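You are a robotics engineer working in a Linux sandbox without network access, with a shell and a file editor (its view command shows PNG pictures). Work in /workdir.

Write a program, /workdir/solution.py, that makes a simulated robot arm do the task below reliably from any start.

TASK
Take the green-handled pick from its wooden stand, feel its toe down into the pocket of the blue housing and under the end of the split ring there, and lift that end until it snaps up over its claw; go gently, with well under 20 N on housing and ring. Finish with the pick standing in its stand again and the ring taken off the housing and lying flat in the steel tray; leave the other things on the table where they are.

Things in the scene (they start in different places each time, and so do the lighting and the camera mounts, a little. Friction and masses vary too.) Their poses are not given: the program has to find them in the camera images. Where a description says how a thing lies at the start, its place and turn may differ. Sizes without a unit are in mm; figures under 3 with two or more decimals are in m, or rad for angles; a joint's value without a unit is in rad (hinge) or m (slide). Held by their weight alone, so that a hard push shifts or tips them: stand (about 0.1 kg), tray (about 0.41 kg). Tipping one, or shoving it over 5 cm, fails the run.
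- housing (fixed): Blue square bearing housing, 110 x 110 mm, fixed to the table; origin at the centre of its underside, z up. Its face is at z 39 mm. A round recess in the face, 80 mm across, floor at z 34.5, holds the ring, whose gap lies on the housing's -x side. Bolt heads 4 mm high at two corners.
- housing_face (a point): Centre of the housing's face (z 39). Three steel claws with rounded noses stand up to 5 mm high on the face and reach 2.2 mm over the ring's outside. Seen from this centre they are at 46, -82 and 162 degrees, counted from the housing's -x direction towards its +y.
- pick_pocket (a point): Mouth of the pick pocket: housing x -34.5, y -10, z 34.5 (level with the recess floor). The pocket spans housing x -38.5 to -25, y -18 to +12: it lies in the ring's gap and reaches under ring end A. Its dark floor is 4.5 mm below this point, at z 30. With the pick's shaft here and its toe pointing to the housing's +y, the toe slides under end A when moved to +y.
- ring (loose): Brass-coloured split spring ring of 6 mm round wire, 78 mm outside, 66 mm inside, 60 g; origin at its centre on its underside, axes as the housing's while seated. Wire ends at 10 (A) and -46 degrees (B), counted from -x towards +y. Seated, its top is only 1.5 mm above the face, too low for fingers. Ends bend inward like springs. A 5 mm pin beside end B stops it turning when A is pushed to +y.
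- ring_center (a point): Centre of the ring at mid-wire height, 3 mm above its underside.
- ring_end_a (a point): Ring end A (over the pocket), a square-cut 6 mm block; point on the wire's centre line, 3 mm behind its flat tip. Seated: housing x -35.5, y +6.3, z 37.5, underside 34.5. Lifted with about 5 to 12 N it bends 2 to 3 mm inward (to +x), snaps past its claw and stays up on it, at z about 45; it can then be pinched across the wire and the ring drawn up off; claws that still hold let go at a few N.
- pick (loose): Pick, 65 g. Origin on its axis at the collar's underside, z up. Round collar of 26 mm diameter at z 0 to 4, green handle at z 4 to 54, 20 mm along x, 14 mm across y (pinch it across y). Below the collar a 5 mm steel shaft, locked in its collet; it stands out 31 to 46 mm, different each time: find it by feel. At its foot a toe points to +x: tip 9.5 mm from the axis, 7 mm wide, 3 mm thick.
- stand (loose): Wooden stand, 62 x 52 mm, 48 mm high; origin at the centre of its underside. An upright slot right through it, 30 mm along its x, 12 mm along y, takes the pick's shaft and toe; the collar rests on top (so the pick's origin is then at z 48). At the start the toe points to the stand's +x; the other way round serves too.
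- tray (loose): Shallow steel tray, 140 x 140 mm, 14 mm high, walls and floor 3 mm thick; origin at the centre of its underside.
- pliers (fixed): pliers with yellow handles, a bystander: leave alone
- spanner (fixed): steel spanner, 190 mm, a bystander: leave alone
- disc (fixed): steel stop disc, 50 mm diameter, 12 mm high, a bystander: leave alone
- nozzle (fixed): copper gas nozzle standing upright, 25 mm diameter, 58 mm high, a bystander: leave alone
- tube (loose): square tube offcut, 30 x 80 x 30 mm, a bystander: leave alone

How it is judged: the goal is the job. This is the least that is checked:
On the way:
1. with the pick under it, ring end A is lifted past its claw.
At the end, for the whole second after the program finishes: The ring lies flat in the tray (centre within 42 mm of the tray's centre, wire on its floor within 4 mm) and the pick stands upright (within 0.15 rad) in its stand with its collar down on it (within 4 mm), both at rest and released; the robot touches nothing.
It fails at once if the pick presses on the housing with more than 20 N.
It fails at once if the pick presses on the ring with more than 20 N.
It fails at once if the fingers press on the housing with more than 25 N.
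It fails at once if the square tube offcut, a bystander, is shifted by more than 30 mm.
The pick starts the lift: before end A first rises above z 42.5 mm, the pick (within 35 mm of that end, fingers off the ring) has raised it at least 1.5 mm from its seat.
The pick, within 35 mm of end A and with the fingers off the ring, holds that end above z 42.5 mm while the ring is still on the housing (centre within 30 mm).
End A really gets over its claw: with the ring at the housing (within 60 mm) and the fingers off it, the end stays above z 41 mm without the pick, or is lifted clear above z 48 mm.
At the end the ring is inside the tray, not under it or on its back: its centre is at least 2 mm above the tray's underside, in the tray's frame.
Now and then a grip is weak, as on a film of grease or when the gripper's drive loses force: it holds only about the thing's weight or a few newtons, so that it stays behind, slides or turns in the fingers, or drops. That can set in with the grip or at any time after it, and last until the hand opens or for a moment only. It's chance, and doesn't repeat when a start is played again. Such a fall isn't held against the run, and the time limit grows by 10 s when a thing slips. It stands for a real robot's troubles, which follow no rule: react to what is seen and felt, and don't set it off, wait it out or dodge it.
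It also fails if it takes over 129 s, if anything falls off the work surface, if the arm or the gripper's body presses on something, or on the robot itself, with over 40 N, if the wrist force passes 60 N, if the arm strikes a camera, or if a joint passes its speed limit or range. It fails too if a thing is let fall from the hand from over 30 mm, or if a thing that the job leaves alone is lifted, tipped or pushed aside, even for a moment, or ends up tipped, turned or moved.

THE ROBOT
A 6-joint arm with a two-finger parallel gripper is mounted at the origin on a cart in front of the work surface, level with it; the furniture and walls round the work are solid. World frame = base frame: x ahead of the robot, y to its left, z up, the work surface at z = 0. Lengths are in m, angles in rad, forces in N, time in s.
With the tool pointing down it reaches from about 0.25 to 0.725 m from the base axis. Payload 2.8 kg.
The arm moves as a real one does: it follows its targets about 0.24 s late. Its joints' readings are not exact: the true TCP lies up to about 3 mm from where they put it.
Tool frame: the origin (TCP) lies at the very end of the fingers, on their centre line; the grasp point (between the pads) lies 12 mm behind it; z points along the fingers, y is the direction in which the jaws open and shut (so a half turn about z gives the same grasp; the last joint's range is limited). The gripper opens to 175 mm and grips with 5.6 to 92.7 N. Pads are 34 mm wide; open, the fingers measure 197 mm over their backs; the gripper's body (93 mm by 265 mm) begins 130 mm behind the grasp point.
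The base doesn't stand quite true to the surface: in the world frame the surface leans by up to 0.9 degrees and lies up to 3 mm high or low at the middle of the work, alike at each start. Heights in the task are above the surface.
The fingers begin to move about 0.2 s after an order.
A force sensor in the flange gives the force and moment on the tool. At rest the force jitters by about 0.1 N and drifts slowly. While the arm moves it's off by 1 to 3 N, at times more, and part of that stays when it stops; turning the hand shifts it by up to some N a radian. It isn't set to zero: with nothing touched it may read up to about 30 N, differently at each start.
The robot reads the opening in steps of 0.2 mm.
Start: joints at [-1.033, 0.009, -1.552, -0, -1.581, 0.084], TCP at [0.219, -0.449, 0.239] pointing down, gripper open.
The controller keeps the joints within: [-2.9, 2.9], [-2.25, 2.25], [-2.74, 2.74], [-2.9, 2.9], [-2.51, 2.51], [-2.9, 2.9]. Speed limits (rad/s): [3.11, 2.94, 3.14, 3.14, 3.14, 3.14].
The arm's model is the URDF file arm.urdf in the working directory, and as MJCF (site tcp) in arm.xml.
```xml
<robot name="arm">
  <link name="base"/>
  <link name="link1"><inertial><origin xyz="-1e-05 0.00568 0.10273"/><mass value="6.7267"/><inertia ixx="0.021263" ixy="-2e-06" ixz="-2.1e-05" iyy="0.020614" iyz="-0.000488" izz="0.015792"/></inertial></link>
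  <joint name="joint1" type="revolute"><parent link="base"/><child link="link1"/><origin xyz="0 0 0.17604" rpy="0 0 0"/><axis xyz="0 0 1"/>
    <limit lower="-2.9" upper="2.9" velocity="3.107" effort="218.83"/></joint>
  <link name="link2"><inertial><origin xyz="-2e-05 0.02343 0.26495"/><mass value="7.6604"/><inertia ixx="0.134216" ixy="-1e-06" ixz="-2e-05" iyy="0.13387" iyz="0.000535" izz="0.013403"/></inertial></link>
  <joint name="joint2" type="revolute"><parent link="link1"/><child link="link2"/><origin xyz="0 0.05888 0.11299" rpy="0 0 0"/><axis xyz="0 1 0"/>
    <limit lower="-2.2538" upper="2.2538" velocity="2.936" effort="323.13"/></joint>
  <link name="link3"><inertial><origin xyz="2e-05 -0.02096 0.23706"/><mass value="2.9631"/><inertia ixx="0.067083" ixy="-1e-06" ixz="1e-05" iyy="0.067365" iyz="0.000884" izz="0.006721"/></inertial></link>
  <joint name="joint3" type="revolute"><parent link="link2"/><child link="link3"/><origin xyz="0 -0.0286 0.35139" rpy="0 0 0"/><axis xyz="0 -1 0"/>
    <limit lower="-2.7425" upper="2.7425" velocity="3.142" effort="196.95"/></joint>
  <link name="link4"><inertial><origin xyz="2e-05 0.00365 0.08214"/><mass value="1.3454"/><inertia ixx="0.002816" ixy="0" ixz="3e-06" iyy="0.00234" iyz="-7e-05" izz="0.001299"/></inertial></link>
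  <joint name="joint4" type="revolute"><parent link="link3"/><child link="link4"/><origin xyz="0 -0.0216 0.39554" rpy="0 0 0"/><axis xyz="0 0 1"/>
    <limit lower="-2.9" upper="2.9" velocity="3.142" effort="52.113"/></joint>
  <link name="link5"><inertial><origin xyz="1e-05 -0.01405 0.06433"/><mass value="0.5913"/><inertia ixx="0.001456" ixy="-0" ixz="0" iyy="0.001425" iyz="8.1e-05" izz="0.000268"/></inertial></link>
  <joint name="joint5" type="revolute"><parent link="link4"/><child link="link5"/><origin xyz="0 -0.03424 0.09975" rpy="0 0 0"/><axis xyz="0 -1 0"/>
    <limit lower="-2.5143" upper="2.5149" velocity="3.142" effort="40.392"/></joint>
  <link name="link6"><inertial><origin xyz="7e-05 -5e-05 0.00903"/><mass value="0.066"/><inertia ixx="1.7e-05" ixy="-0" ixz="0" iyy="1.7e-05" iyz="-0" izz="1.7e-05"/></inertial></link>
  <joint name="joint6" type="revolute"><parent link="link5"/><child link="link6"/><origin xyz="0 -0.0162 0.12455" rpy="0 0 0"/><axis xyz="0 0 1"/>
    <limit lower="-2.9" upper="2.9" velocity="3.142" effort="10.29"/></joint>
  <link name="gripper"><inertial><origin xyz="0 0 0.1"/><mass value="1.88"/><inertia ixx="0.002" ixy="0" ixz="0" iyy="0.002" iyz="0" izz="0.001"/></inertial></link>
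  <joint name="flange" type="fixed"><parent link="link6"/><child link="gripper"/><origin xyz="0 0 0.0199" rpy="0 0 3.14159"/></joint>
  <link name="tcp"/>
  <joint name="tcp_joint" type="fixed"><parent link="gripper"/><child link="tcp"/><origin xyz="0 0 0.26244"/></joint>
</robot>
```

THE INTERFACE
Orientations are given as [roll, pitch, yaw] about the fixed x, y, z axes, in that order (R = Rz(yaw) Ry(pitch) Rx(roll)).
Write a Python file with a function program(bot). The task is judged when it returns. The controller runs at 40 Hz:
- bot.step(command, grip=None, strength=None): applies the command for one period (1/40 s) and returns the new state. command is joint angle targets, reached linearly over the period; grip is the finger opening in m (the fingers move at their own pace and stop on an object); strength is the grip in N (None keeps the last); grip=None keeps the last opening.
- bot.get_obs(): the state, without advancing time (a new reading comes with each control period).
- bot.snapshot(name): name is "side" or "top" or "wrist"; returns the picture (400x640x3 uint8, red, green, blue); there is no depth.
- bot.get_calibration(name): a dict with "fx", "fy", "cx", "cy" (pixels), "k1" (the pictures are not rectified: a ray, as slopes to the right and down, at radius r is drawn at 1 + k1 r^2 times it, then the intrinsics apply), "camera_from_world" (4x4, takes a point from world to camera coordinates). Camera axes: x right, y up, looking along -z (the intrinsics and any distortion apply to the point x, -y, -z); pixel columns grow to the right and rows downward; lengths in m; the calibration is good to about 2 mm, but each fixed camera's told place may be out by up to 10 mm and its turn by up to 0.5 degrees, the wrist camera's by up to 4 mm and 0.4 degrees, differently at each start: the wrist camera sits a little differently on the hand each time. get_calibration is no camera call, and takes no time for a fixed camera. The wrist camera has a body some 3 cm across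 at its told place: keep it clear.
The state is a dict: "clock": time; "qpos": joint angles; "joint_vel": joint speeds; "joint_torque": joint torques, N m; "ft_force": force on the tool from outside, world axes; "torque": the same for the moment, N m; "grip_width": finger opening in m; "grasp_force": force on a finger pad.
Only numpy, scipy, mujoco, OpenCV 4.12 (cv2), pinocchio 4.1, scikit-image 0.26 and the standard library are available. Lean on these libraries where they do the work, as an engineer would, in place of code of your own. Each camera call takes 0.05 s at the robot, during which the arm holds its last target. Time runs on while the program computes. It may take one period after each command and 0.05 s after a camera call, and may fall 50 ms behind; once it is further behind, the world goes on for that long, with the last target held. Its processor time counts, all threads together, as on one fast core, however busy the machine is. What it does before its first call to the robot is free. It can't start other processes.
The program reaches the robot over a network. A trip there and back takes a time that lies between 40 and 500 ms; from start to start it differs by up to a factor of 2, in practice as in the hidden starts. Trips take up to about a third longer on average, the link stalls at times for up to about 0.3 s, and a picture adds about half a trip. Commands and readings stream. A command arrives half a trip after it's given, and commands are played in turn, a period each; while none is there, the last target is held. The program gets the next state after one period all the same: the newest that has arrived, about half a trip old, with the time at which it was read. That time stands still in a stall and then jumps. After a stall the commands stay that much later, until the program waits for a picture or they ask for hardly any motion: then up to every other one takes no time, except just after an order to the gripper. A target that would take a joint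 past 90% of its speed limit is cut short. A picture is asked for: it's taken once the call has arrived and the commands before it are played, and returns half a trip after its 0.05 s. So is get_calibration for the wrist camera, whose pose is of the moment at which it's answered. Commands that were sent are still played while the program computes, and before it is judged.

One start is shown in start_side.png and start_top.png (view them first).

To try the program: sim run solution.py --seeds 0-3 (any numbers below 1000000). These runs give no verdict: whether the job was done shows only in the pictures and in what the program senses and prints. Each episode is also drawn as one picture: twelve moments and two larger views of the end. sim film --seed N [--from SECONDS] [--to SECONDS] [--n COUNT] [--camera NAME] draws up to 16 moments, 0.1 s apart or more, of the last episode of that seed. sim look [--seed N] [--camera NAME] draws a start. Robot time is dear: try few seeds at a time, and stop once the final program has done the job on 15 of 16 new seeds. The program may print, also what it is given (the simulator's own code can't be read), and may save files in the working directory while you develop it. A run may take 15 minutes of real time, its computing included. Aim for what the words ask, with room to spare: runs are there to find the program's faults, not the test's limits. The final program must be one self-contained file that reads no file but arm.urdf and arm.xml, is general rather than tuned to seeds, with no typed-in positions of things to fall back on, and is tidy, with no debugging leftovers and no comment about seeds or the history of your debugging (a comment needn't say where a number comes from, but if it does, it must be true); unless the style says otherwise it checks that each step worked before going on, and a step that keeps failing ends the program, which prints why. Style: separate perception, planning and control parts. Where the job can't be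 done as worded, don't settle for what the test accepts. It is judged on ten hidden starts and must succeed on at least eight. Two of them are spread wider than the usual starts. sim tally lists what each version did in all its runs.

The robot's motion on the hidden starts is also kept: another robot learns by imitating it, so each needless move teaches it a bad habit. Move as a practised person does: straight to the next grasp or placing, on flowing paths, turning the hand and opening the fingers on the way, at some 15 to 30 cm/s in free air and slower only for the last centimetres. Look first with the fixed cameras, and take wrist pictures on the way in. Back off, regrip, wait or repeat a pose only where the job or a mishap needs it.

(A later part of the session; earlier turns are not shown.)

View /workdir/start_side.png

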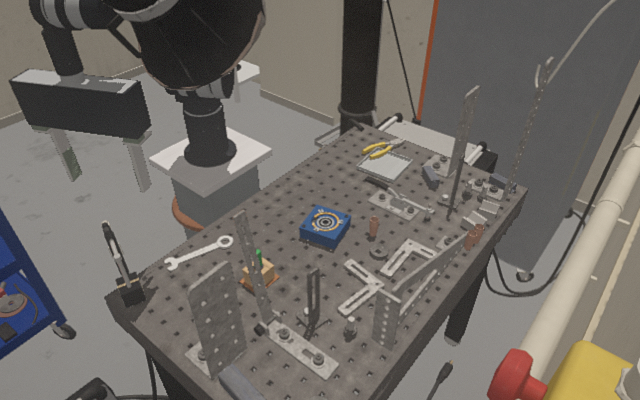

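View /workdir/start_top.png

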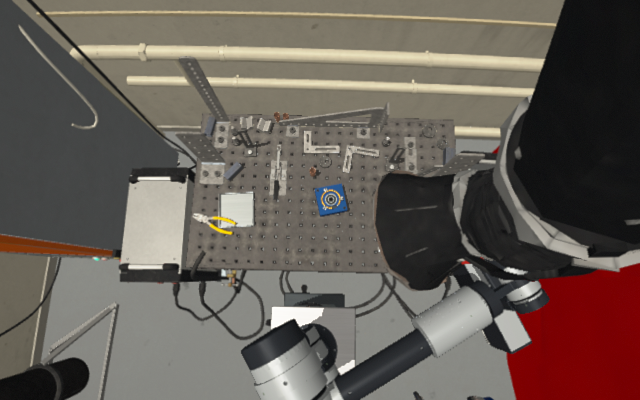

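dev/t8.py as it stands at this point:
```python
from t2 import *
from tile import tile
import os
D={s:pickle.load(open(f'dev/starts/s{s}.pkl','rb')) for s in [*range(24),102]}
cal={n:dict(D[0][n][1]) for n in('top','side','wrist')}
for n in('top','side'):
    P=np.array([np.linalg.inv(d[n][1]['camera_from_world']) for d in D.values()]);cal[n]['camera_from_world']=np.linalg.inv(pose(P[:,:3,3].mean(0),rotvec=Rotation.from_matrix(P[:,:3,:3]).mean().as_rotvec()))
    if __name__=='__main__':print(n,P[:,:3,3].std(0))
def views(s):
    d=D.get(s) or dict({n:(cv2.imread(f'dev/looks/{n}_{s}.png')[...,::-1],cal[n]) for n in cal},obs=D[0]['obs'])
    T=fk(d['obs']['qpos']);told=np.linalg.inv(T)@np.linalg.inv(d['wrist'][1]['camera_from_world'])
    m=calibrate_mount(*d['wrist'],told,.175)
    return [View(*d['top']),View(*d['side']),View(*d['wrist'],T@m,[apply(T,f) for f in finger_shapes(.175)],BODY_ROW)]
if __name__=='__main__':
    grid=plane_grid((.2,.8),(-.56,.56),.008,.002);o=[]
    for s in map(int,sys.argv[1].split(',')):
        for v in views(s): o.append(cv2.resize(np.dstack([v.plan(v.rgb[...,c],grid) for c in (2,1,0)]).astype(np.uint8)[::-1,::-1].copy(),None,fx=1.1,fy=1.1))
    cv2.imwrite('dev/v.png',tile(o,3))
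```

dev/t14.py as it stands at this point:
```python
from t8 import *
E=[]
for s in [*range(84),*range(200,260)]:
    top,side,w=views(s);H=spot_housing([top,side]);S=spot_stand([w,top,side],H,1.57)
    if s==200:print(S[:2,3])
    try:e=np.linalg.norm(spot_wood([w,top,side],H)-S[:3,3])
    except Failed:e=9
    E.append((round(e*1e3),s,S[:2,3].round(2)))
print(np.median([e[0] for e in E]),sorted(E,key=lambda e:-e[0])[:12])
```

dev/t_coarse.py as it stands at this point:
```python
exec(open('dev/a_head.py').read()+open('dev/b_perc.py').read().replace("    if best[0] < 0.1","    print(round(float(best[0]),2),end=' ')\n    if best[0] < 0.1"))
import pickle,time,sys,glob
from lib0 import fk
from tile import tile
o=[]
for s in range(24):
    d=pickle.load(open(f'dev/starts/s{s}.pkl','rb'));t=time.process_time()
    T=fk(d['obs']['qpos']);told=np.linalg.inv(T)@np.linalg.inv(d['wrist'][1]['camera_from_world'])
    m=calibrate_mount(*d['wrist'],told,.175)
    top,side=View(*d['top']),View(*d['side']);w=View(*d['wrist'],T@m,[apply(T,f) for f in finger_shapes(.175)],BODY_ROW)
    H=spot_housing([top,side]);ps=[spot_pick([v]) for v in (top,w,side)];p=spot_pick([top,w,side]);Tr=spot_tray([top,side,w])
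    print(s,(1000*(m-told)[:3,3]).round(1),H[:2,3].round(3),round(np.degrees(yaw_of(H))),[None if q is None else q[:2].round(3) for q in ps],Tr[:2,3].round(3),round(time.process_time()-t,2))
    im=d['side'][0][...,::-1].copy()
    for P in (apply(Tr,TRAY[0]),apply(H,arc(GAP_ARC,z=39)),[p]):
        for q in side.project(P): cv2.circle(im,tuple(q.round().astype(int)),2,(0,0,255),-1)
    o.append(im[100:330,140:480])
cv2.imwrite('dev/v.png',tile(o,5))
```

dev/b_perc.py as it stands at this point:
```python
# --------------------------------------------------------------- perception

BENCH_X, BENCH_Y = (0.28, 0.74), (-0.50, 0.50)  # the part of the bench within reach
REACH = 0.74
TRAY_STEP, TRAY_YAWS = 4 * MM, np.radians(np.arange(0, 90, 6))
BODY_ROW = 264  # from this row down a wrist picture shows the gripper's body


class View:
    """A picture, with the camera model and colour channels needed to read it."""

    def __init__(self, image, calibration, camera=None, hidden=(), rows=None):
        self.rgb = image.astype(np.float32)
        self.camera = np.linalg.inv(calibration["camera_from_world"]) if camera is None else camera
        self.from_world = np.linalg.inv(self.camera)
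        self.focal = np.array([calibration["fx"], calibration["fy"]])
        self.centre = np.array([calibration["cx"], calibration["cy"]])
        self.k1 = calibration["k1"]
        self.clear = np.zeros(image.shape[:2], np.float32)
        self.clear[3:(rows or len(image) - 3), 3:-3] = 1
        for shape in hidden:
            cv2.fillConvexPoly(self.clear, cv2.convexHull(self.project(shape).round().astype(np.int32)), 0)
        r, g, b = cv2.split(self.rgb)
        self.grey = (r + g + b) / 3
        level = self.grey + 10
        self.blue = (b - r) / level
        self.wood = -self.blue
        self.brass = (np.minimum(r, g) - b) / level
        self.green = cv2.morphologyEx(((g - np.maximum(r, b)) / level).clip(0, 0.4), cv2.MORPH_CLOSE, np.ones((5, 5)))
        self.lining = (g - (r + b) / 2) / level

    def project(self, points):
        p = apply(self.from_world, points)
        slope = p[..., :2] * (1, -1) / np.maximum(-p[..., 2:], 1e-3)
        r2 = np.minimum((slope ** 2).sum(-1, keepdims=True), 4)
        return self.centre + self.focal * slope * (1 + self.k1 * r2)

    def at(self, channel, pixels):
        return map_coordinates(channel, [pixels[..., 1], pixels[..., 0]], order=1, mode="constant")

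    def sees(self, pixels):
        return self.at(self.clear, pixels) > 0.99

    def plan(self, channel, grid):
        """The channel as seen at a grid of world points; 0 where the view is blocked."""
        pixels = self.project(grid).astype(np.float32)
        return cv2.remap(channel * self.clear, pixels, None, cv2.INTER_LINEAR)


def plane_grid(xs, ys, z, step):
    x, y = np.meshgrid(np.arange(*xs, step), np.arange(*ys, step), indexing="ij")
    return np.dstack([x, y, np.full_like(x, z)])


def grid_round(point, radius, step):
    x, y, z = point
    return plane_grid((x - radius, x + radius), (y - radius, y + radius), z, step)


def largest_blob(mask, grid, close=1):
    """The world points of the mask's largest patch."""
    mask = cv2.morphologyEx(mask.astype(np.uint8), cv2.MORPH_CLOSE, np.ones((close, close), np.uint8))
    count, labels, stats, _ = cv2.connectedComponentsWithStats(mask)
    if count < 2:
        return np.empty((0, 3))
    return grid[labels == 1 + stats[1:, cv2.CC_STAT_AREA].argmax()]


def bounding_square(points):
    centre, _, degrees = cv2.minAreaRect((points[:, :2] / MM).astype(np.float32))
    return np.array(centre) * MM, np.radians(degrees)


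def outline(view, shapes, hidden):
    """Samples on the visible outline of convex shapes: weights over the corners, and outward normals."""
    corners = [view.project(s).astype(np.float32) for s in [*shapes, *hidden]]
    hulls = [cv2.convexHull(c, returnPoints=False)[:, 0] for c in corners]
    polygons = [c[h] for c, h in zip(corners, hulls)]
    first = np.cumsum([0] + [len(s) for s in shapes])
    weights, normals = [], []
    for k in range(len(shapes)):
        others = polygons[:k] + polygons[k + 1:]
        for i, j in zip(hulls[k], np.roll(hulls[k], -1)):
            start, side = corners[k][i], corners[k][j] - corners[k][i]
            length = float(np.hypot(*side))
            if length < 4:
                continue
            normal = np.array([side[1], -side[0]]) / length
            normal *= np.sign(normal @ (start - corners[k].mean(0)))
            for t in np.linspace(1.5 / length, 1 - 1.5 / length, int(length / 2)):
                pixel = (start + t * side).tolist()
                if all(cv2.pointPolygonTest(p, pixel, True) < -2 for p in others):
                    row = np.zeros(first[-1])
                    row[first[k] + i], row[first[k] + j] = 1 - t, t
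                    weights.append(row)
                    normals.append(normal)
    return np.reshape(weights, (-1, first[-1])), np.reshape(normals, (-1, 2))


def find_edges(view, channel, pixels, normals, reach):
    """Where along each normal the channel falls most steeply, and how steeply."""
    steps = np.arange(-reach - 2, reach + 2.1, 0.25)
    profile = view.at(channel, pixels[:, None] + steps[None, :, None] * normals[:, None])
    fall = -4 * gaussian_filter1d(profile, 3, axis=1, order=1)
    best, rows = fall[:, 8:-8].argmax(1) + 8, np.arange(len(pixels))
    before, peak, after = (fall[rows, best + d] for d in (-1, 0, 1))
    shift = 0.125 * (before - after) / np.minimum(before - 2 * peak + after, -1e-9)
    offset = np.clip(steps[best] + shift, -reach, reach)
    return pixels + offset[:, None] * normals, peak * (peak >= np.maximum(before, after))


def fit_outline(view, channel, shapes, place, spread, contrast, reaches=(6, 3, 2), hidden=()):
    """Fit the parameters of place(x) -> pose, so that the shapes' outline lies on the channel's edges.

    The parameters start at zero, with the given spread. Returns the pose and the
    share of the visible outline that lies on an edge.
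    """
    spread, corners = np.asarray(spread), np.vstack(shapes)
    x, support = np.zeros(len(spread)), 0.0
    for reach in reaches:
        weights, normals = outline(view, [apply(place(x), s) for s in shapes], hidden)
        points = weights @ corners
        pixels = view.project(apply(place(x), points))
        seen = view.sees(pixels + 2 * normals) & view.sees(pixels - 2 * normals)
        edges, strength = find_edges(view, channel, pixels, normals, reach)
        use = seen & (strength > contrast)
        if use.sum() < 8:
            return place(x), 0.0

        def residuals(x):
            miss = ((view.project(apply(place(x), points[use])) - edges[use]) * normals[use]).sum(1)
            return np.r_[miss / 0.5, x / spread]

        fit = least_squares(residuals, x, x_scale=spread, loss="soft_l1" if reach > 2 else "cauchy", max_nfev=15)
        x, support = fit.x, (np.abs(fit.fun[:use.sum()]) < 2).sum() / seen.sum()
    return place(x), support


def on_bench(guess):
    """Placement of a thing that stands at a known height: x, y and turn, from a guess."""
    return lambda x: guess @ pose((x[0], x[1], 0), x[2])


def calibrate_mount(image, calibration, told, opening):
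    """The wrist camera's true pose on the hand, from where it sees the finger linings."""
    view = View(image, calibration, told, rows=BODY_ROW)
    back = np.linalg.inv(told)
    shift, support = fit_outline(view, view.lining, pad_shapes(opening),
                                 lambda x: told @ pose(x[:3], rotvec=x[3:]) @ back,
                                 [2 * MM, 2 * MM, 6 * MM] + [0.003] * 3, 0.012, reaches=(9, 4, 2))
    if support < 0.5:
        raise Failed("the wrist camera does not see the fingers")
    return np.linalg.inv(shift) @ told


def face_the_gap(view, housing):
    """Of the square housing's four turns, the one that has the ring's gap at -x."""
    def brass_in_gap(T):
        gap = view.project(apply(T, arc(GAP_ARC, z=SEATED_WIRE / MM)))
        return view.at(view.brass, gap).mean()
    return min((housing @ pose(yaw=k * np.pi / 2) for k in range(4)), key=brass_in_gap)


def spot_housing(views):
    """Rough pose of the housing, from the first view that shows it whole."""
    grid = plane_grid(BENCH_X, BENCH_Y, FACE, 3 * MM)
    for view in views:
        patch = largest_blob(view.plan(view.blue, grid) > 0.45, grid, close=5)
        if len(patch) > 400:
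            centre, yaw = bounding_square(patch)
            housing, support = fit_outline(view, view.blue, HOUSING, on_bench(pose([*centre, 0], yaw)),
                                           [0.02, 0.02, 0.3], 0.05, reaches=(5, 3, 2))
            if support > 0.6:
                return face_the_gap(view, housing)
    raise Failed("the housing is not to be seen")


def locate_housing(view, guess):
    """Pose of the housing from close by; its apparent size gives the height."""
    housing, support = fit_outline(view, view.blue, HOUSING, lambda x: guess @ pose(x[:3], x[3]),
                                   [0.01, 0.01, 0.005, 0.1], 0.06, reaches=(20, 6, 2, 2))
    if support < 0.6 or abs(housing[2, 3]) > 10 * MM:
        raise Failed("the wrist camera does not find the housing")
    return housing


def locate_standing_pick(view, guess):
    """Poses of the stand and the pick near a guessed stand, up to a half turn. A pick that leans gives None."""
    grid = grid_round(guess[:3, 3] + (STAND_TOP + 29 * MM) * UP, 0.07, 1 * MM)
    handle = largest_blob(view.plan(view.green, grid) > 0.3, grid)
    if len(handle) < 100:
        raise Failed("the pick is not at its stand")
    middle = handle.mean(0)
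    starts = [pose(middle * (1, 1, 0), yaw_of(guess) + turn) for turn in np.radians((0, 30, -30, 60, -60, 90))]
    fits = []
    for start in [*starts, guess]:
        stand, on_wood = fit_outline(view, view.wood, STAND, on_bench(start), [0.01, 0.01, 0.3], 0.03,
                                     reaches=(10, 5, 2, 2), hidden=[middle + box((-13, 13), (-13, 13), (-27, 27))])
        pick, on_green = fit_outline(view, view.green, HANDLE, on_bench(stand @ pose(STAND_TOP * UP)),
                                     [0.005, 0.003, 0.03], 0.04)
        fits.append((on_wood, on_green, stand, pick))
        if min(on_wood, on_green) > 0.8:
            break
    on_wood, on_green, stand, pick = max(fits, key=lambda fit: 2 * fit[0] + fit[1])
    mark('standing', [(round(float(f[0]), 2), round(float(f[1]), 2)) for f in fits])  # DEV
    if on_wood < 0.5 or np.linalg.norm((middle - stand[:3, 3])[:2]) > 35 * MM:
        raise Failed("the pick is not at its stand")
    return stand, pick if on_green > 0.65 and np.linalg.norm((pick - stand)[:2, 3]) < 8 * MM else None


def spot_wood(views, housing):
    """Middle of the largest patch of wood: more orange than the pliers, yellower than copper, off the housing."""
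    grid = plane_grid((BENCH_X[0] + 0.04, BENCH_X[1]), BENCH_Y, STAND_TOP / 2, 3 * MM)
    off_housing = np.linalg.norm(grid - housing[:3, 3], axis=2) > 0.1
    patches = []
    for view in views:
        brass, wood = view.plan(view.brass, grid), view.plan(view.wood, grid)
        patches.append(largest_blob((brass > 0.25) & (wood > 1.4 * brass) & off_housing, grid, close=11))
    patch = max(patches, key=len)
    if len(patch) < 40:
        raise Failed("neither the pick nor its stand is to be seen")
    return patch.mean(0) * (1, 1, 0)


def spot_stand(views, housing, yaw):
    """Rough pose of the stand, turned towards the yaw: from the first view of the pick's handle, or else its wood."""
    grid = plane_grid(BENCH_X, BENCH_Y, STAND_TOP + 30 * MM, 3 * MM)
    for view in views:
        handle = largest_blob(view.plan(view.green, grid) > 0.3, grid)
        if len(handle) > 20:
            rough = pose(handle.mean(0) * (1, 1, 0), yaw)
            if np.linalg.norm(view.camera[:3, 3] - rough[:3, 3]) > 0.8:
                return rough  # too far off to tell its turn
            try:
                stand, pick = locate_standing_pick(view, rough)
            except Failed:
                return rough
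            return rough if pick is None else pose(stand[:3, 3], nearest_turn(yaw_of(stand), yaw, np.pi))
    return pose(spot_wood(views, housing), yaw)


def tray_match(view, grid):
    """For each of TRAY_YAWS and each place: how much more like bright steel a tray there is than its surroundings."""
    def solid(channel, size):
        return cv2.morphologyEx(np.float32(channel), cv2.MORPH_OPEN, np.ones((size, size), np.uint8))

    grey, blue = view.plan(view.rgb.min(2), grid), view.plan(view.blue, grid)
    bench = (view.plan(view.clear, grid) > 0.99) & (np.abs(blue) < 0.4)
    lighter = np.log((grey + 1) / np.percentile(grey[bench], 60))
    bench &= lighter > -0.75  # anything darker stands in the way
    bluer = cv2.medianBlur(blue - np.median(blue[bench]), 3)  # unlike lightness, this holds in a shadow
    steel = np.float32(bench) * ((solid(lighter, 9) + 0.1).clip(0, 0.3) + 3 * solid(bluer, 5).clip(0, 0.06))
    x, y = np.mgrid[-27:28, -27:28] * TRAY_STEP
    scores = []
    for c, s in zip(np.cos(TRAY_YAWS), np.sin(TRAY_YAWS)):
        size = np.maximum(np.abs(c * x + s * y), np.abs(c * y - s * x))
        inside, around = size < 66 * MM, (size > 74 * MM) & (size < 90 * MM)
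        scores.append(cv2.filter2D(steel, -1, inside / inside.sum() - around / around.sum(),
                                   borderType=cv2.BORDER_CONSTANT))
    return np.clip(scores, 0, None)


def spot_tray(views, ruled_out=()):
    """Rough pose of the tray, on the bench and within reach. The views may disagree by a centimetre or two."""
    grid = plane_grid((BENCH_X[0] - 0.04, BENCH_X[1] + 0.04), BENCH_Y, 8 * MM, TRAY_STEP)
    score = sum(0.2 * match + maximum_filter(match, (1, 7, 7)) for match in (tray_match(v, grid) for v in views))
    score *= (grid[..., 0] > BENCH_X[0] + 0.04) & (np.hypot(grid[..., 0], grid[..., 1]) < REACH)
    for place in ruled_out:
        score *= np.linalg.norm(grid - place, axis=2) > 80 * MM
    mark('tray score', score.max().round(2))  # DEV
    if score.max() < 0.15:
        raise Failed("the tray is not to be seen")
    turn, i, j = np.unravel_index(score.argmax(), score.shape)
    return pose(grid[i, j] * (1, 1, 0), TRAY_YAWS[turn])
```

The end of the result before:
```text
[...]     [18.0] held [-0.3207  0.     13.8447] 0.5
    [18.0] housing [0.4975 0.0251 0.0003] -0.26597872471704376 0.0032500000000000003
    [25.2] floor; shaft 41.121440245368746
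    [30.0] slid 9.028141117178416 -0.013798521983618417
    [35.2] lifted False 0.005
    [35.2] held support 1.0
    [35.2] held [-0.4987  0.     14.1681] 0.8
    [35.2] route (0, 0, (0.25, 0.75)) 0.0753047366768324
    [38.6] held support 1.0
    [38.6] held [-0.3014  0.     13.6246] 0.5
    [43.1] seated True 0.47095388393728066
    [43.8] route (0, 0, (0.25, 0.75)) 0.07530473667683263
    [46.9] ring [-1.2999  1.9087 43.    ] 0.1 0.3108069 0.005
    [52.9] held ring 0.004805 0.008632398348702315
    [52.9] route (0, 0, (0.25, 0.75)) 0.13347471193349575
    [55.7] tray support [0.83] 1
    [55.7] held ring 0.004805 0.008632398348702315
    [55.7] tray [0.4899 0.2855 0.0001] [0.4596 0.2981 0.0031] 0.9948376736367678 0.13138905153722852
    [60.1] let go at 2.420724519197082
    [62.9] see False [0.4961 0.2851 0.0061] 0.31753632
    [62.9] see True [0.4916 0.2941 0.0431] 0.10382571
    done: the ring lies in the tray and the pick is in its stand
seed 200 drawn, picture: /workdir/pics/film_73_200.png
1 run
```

```bash
cd /workdir; cat > dev/t15.py <<'E'
from t8 import *
grid = plane_grid((BENCH_X[0] + 0.04, BENCH_X[1]), BENCH_Y, STAND_TOP / 2, 3 * MM)
for s in (215,208,8,3,212,23,58,200,0,5):
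    vs=views(s);H=spot_housing(vs[:2]);off=np.linalg.norm(grid - H[:3, 3], axis=2) > 0.1
    for n,v in zip('tsw',vs):
        b,w=v.plan(v.brass,grid),v.plan(v.wood,grid);m=(b>.25)&(w>1.4*b)&off
        for nm,side in (('R',grid[...,1]<0),('L',grid[...,1]>0)):
            k=m&side
            if k.sum()>5:print(s,n,nm,k.sum(),len(largest_blob(k,grid,11)),grid[k].mean(0)[:2].round(2),np.median(b[k]).round(2),np.median(w[k]/b[k]).round(2),np.median(v.plan(v.grey,grid)[k]).round())
E
python dev/t15.py; python dev/plot.py 200 6 12
```

View /workdir/dev/v.png

```text
215 t L 104 665 [0.47 0.42] 0.36 1.51 130.0
215 s R 87 211 [ 0.56 -0.35] 0.28 2.08 112.0
215 s L 250 811 [0.45 0.38] 0.37 1.45 108.0
215 w R 356 540 [ 0.51 -0.37] 0.34 1.9 127.0
208 t L 35 555 [0.37 0.38] 0.29 1.46 120.0
208 s R 239 402 [ 0.49 -0.3 ] 0.27 1.68 116.0
208 s L 34 213 [0.37 0.35] 0.3 1.43 101.0
208 w R 350 530 [ 0.47 -0.34] 0.34 1.75 139.0
8 t L 27 72 [0.38 0.38] 0.29 1.47 117.0
8 s R 157 429 [ 0.47 -0.32] 0.26 1.69 149.0
8 s L 269 575 [0.37 0.38] 0.46 1.44 105.0
8 w R 319 532 [ 0.46 -0.33] 0.35 1.99 135.0
3 t R 148 209 [ 0.49 -0.21] 0.36 2.02 131.0
3 t L 59 592 [0.4  0.35] 0.35 1.46 138.0
3 s R 85 216 [ 0.55 -0.24] 0.28 2.17 101.0
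3 s L 56 563 [0.43 0.33] 0.29 1.44 83.0
3 w R 299 402 [ 0.49 -0.26] 0.32 1.78 142.0
212 t R 185 190 [ 0.46 -0.22] 0.34 1.94 127.0
212 t L 111 721 [0.37 0.34] 0.34 1.46 123.0
212 s R 53 52 [ 0.49 -0.23] 0.26 2.14 112.0
212 s L 121 689 [0.35 0.34] 0.31 1.43 94.0
212 w R 212 295 [ 0.48 -0.26] 0.35 1.89 169.0
23 t L 96 623 [0.47 0.27] 0.36 1.48 114.0
23 s R 346 407 [ 0.48 -0.32] 0.29 1.72 100.0
23 s L 203 780 [0.46 0.26] 0.36 1.44 104.0
23 w R 446 744 [ 0.47 -0.31] 0.38 1.75 129.0
58 t R 191 199 [ 0.47 -0.18] 0.34 1.67 88.0
58 t L 36 345 [0.36 0.37] 0.31 1.42 118.0
58 s R 295 429 [ 0.48 -0.21] 0.27 1.61 98.0
58 s L 14 59 [0.34 0.37] 0.27 1.43 126.0
58 w R 179 226 [ 0.48 -0.27] 0.34 1.62 173.0
200 t R 160 230 [ 0.4  -0.19] 0.41 2.01 123.0
200 s R 275 323 [ 0.45 -0.28] 0.27 1.7 100.0
200 s L 26 169 [0.43 0.28] 0.31 1.43 96.0
200 w R 7 7 [ 0.44 -0.28] 0.34 1.71 194.0
0 t R 492 576 [ 0.48 -0.17] 0.35 1.91 160.0
0 t L 17 26 [0.46 0.35] 0.31 1.42 143.0
0 s R 110 141 [ 0.5 -0.2] 0.28 2.22 106.0
0 s L 7 19 [0.45 0.37] 0.27 1.42 122.0
0 w R 41 41 [ 0.49 -0.22] 0.33 2.03 134.0
5 t L 263 606 [0.41 0.24] 0.41 1.99 142.0
5 s L 709 1403 [0.43 0.26] 0.28 1.84 88.0
```

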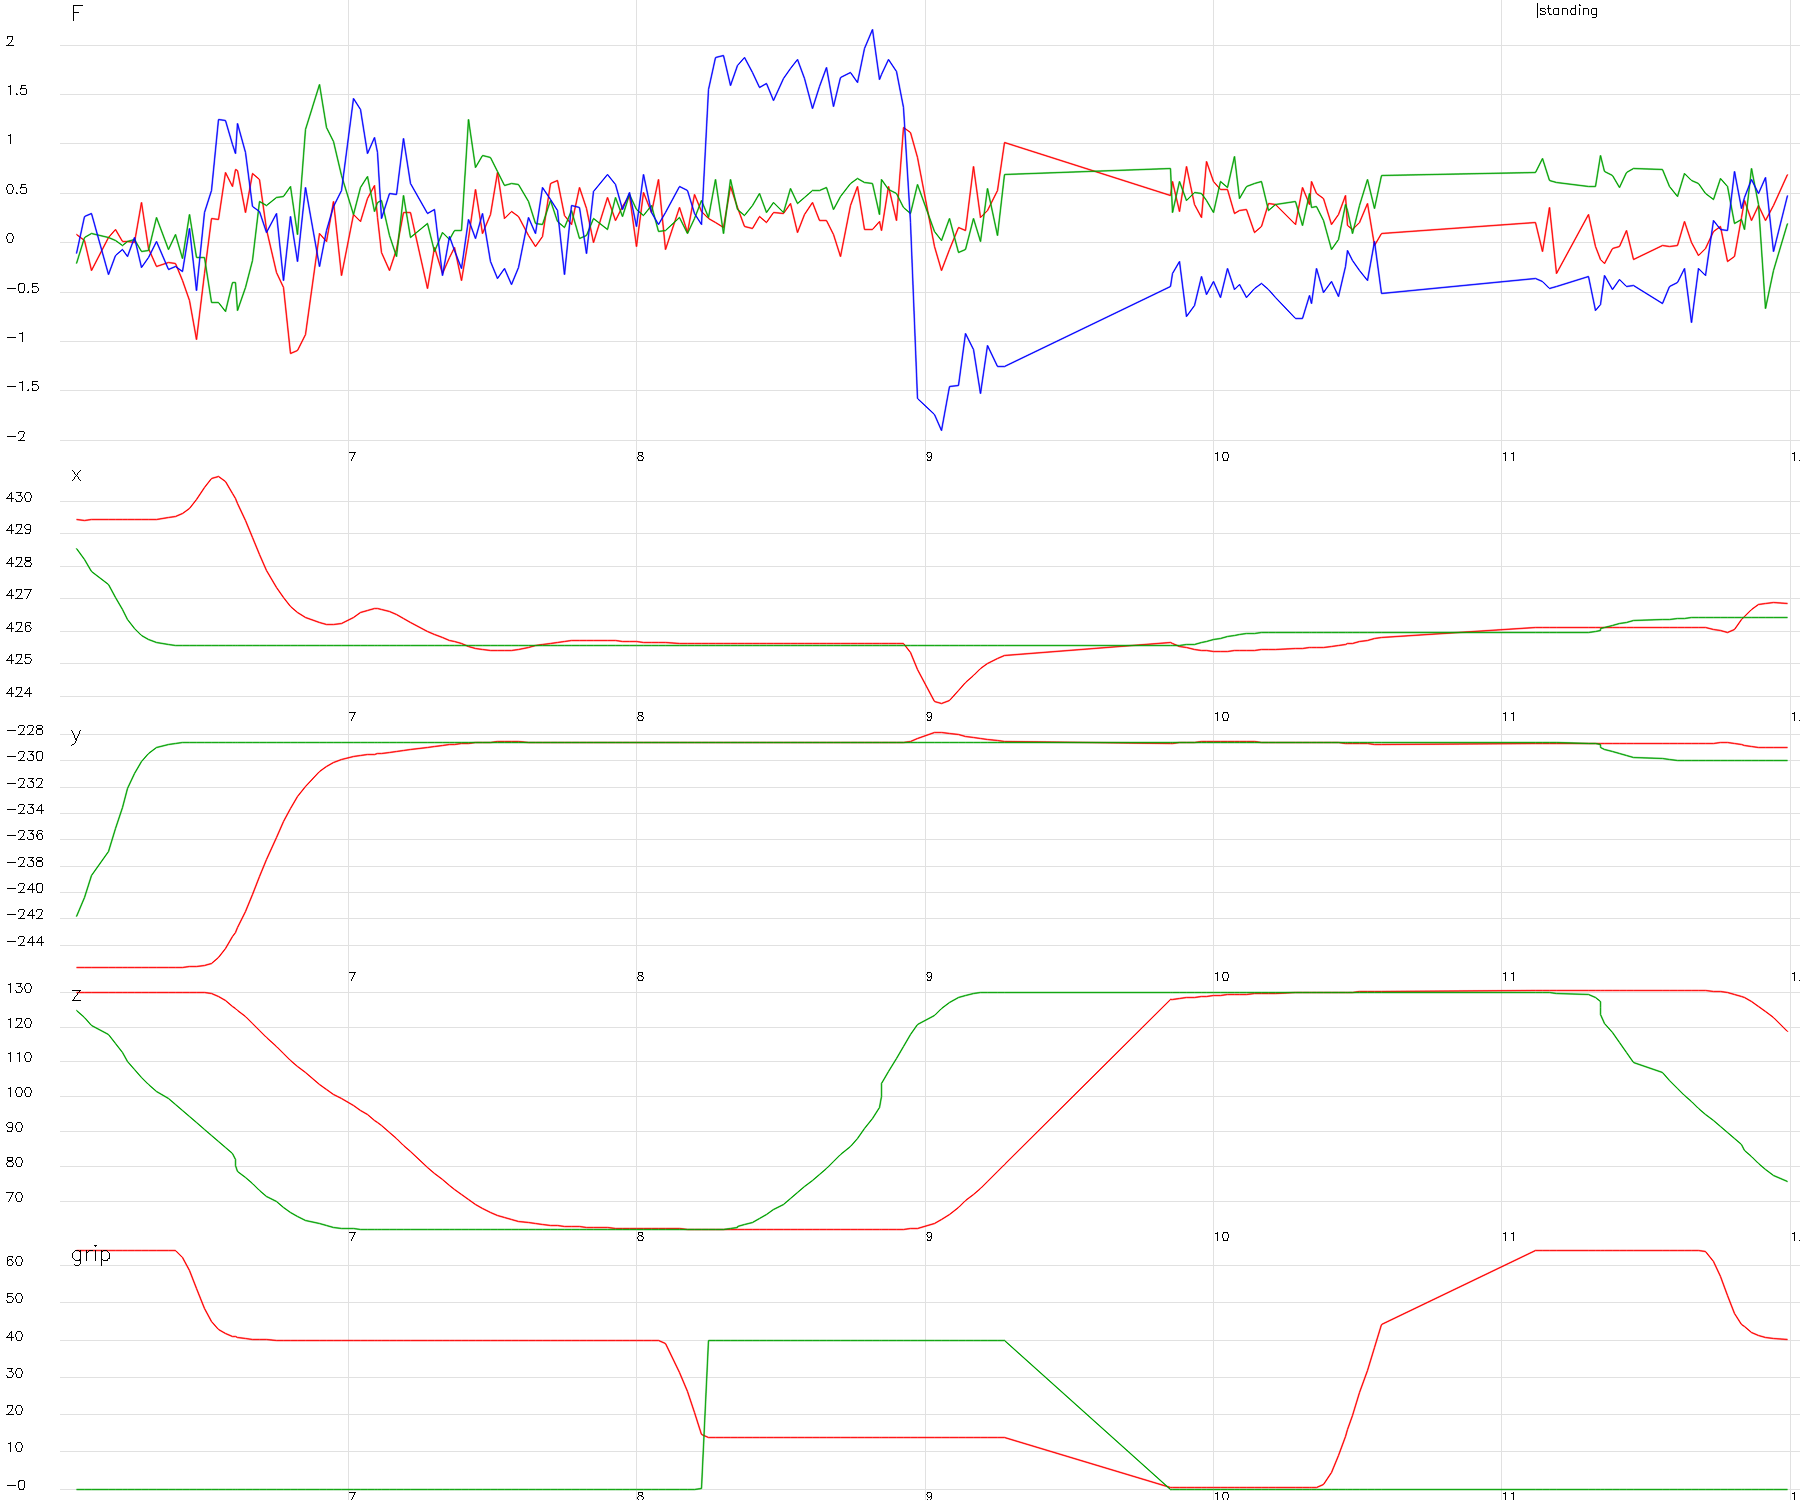

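```bash
cd /workdir; python - <<'E'
def sub(f,a,b):
    s=open(f).read(); assert s.count(a)==1,(f,a); open(f,'w').write(s.replace(a,b))
sub('dev/b_perc.py','''        patches.append(largest_blob((brass > 0.25) & (wood > 1.4 * brass) & off_housing, grid, close=11))
    patch = max(patches, key=len)
    if len(patch) < 40:''','''        mask = cv2.erode(np.uint8((brass > 0.22) & (wood > 1.55 * brass) & off_housing), np.ones((2, 2)))
        patches.append(largest_blob(mask, grid))
    patch = max(patches, key=len)
    if len(patch) < 30:''')
E
python dev/t14.py
```

```text
[ 0.4504 -0.2787]
24.0 [(9000, 9, array([ 0.43, -0.32])), (83, 206, array([0.49, 0.28])), (80, 59, array([0.45, 0.24])), (78, 26, array([0.5 , 0.32])), (63, 202, array([0.45, 0.24])), (63, 221, array([0.46, 0.3 ])), (60, 75, array([0.45, 0.36])), (59, 211, array([0.47, 0.23])), (58, 231, array([0.43, 0.18])), (56, 55, array([ 0.41, -0.22])), (56, 248, array([0.49, 0.2 ])), (56, 256, array([0.52, 0.27]))]
```

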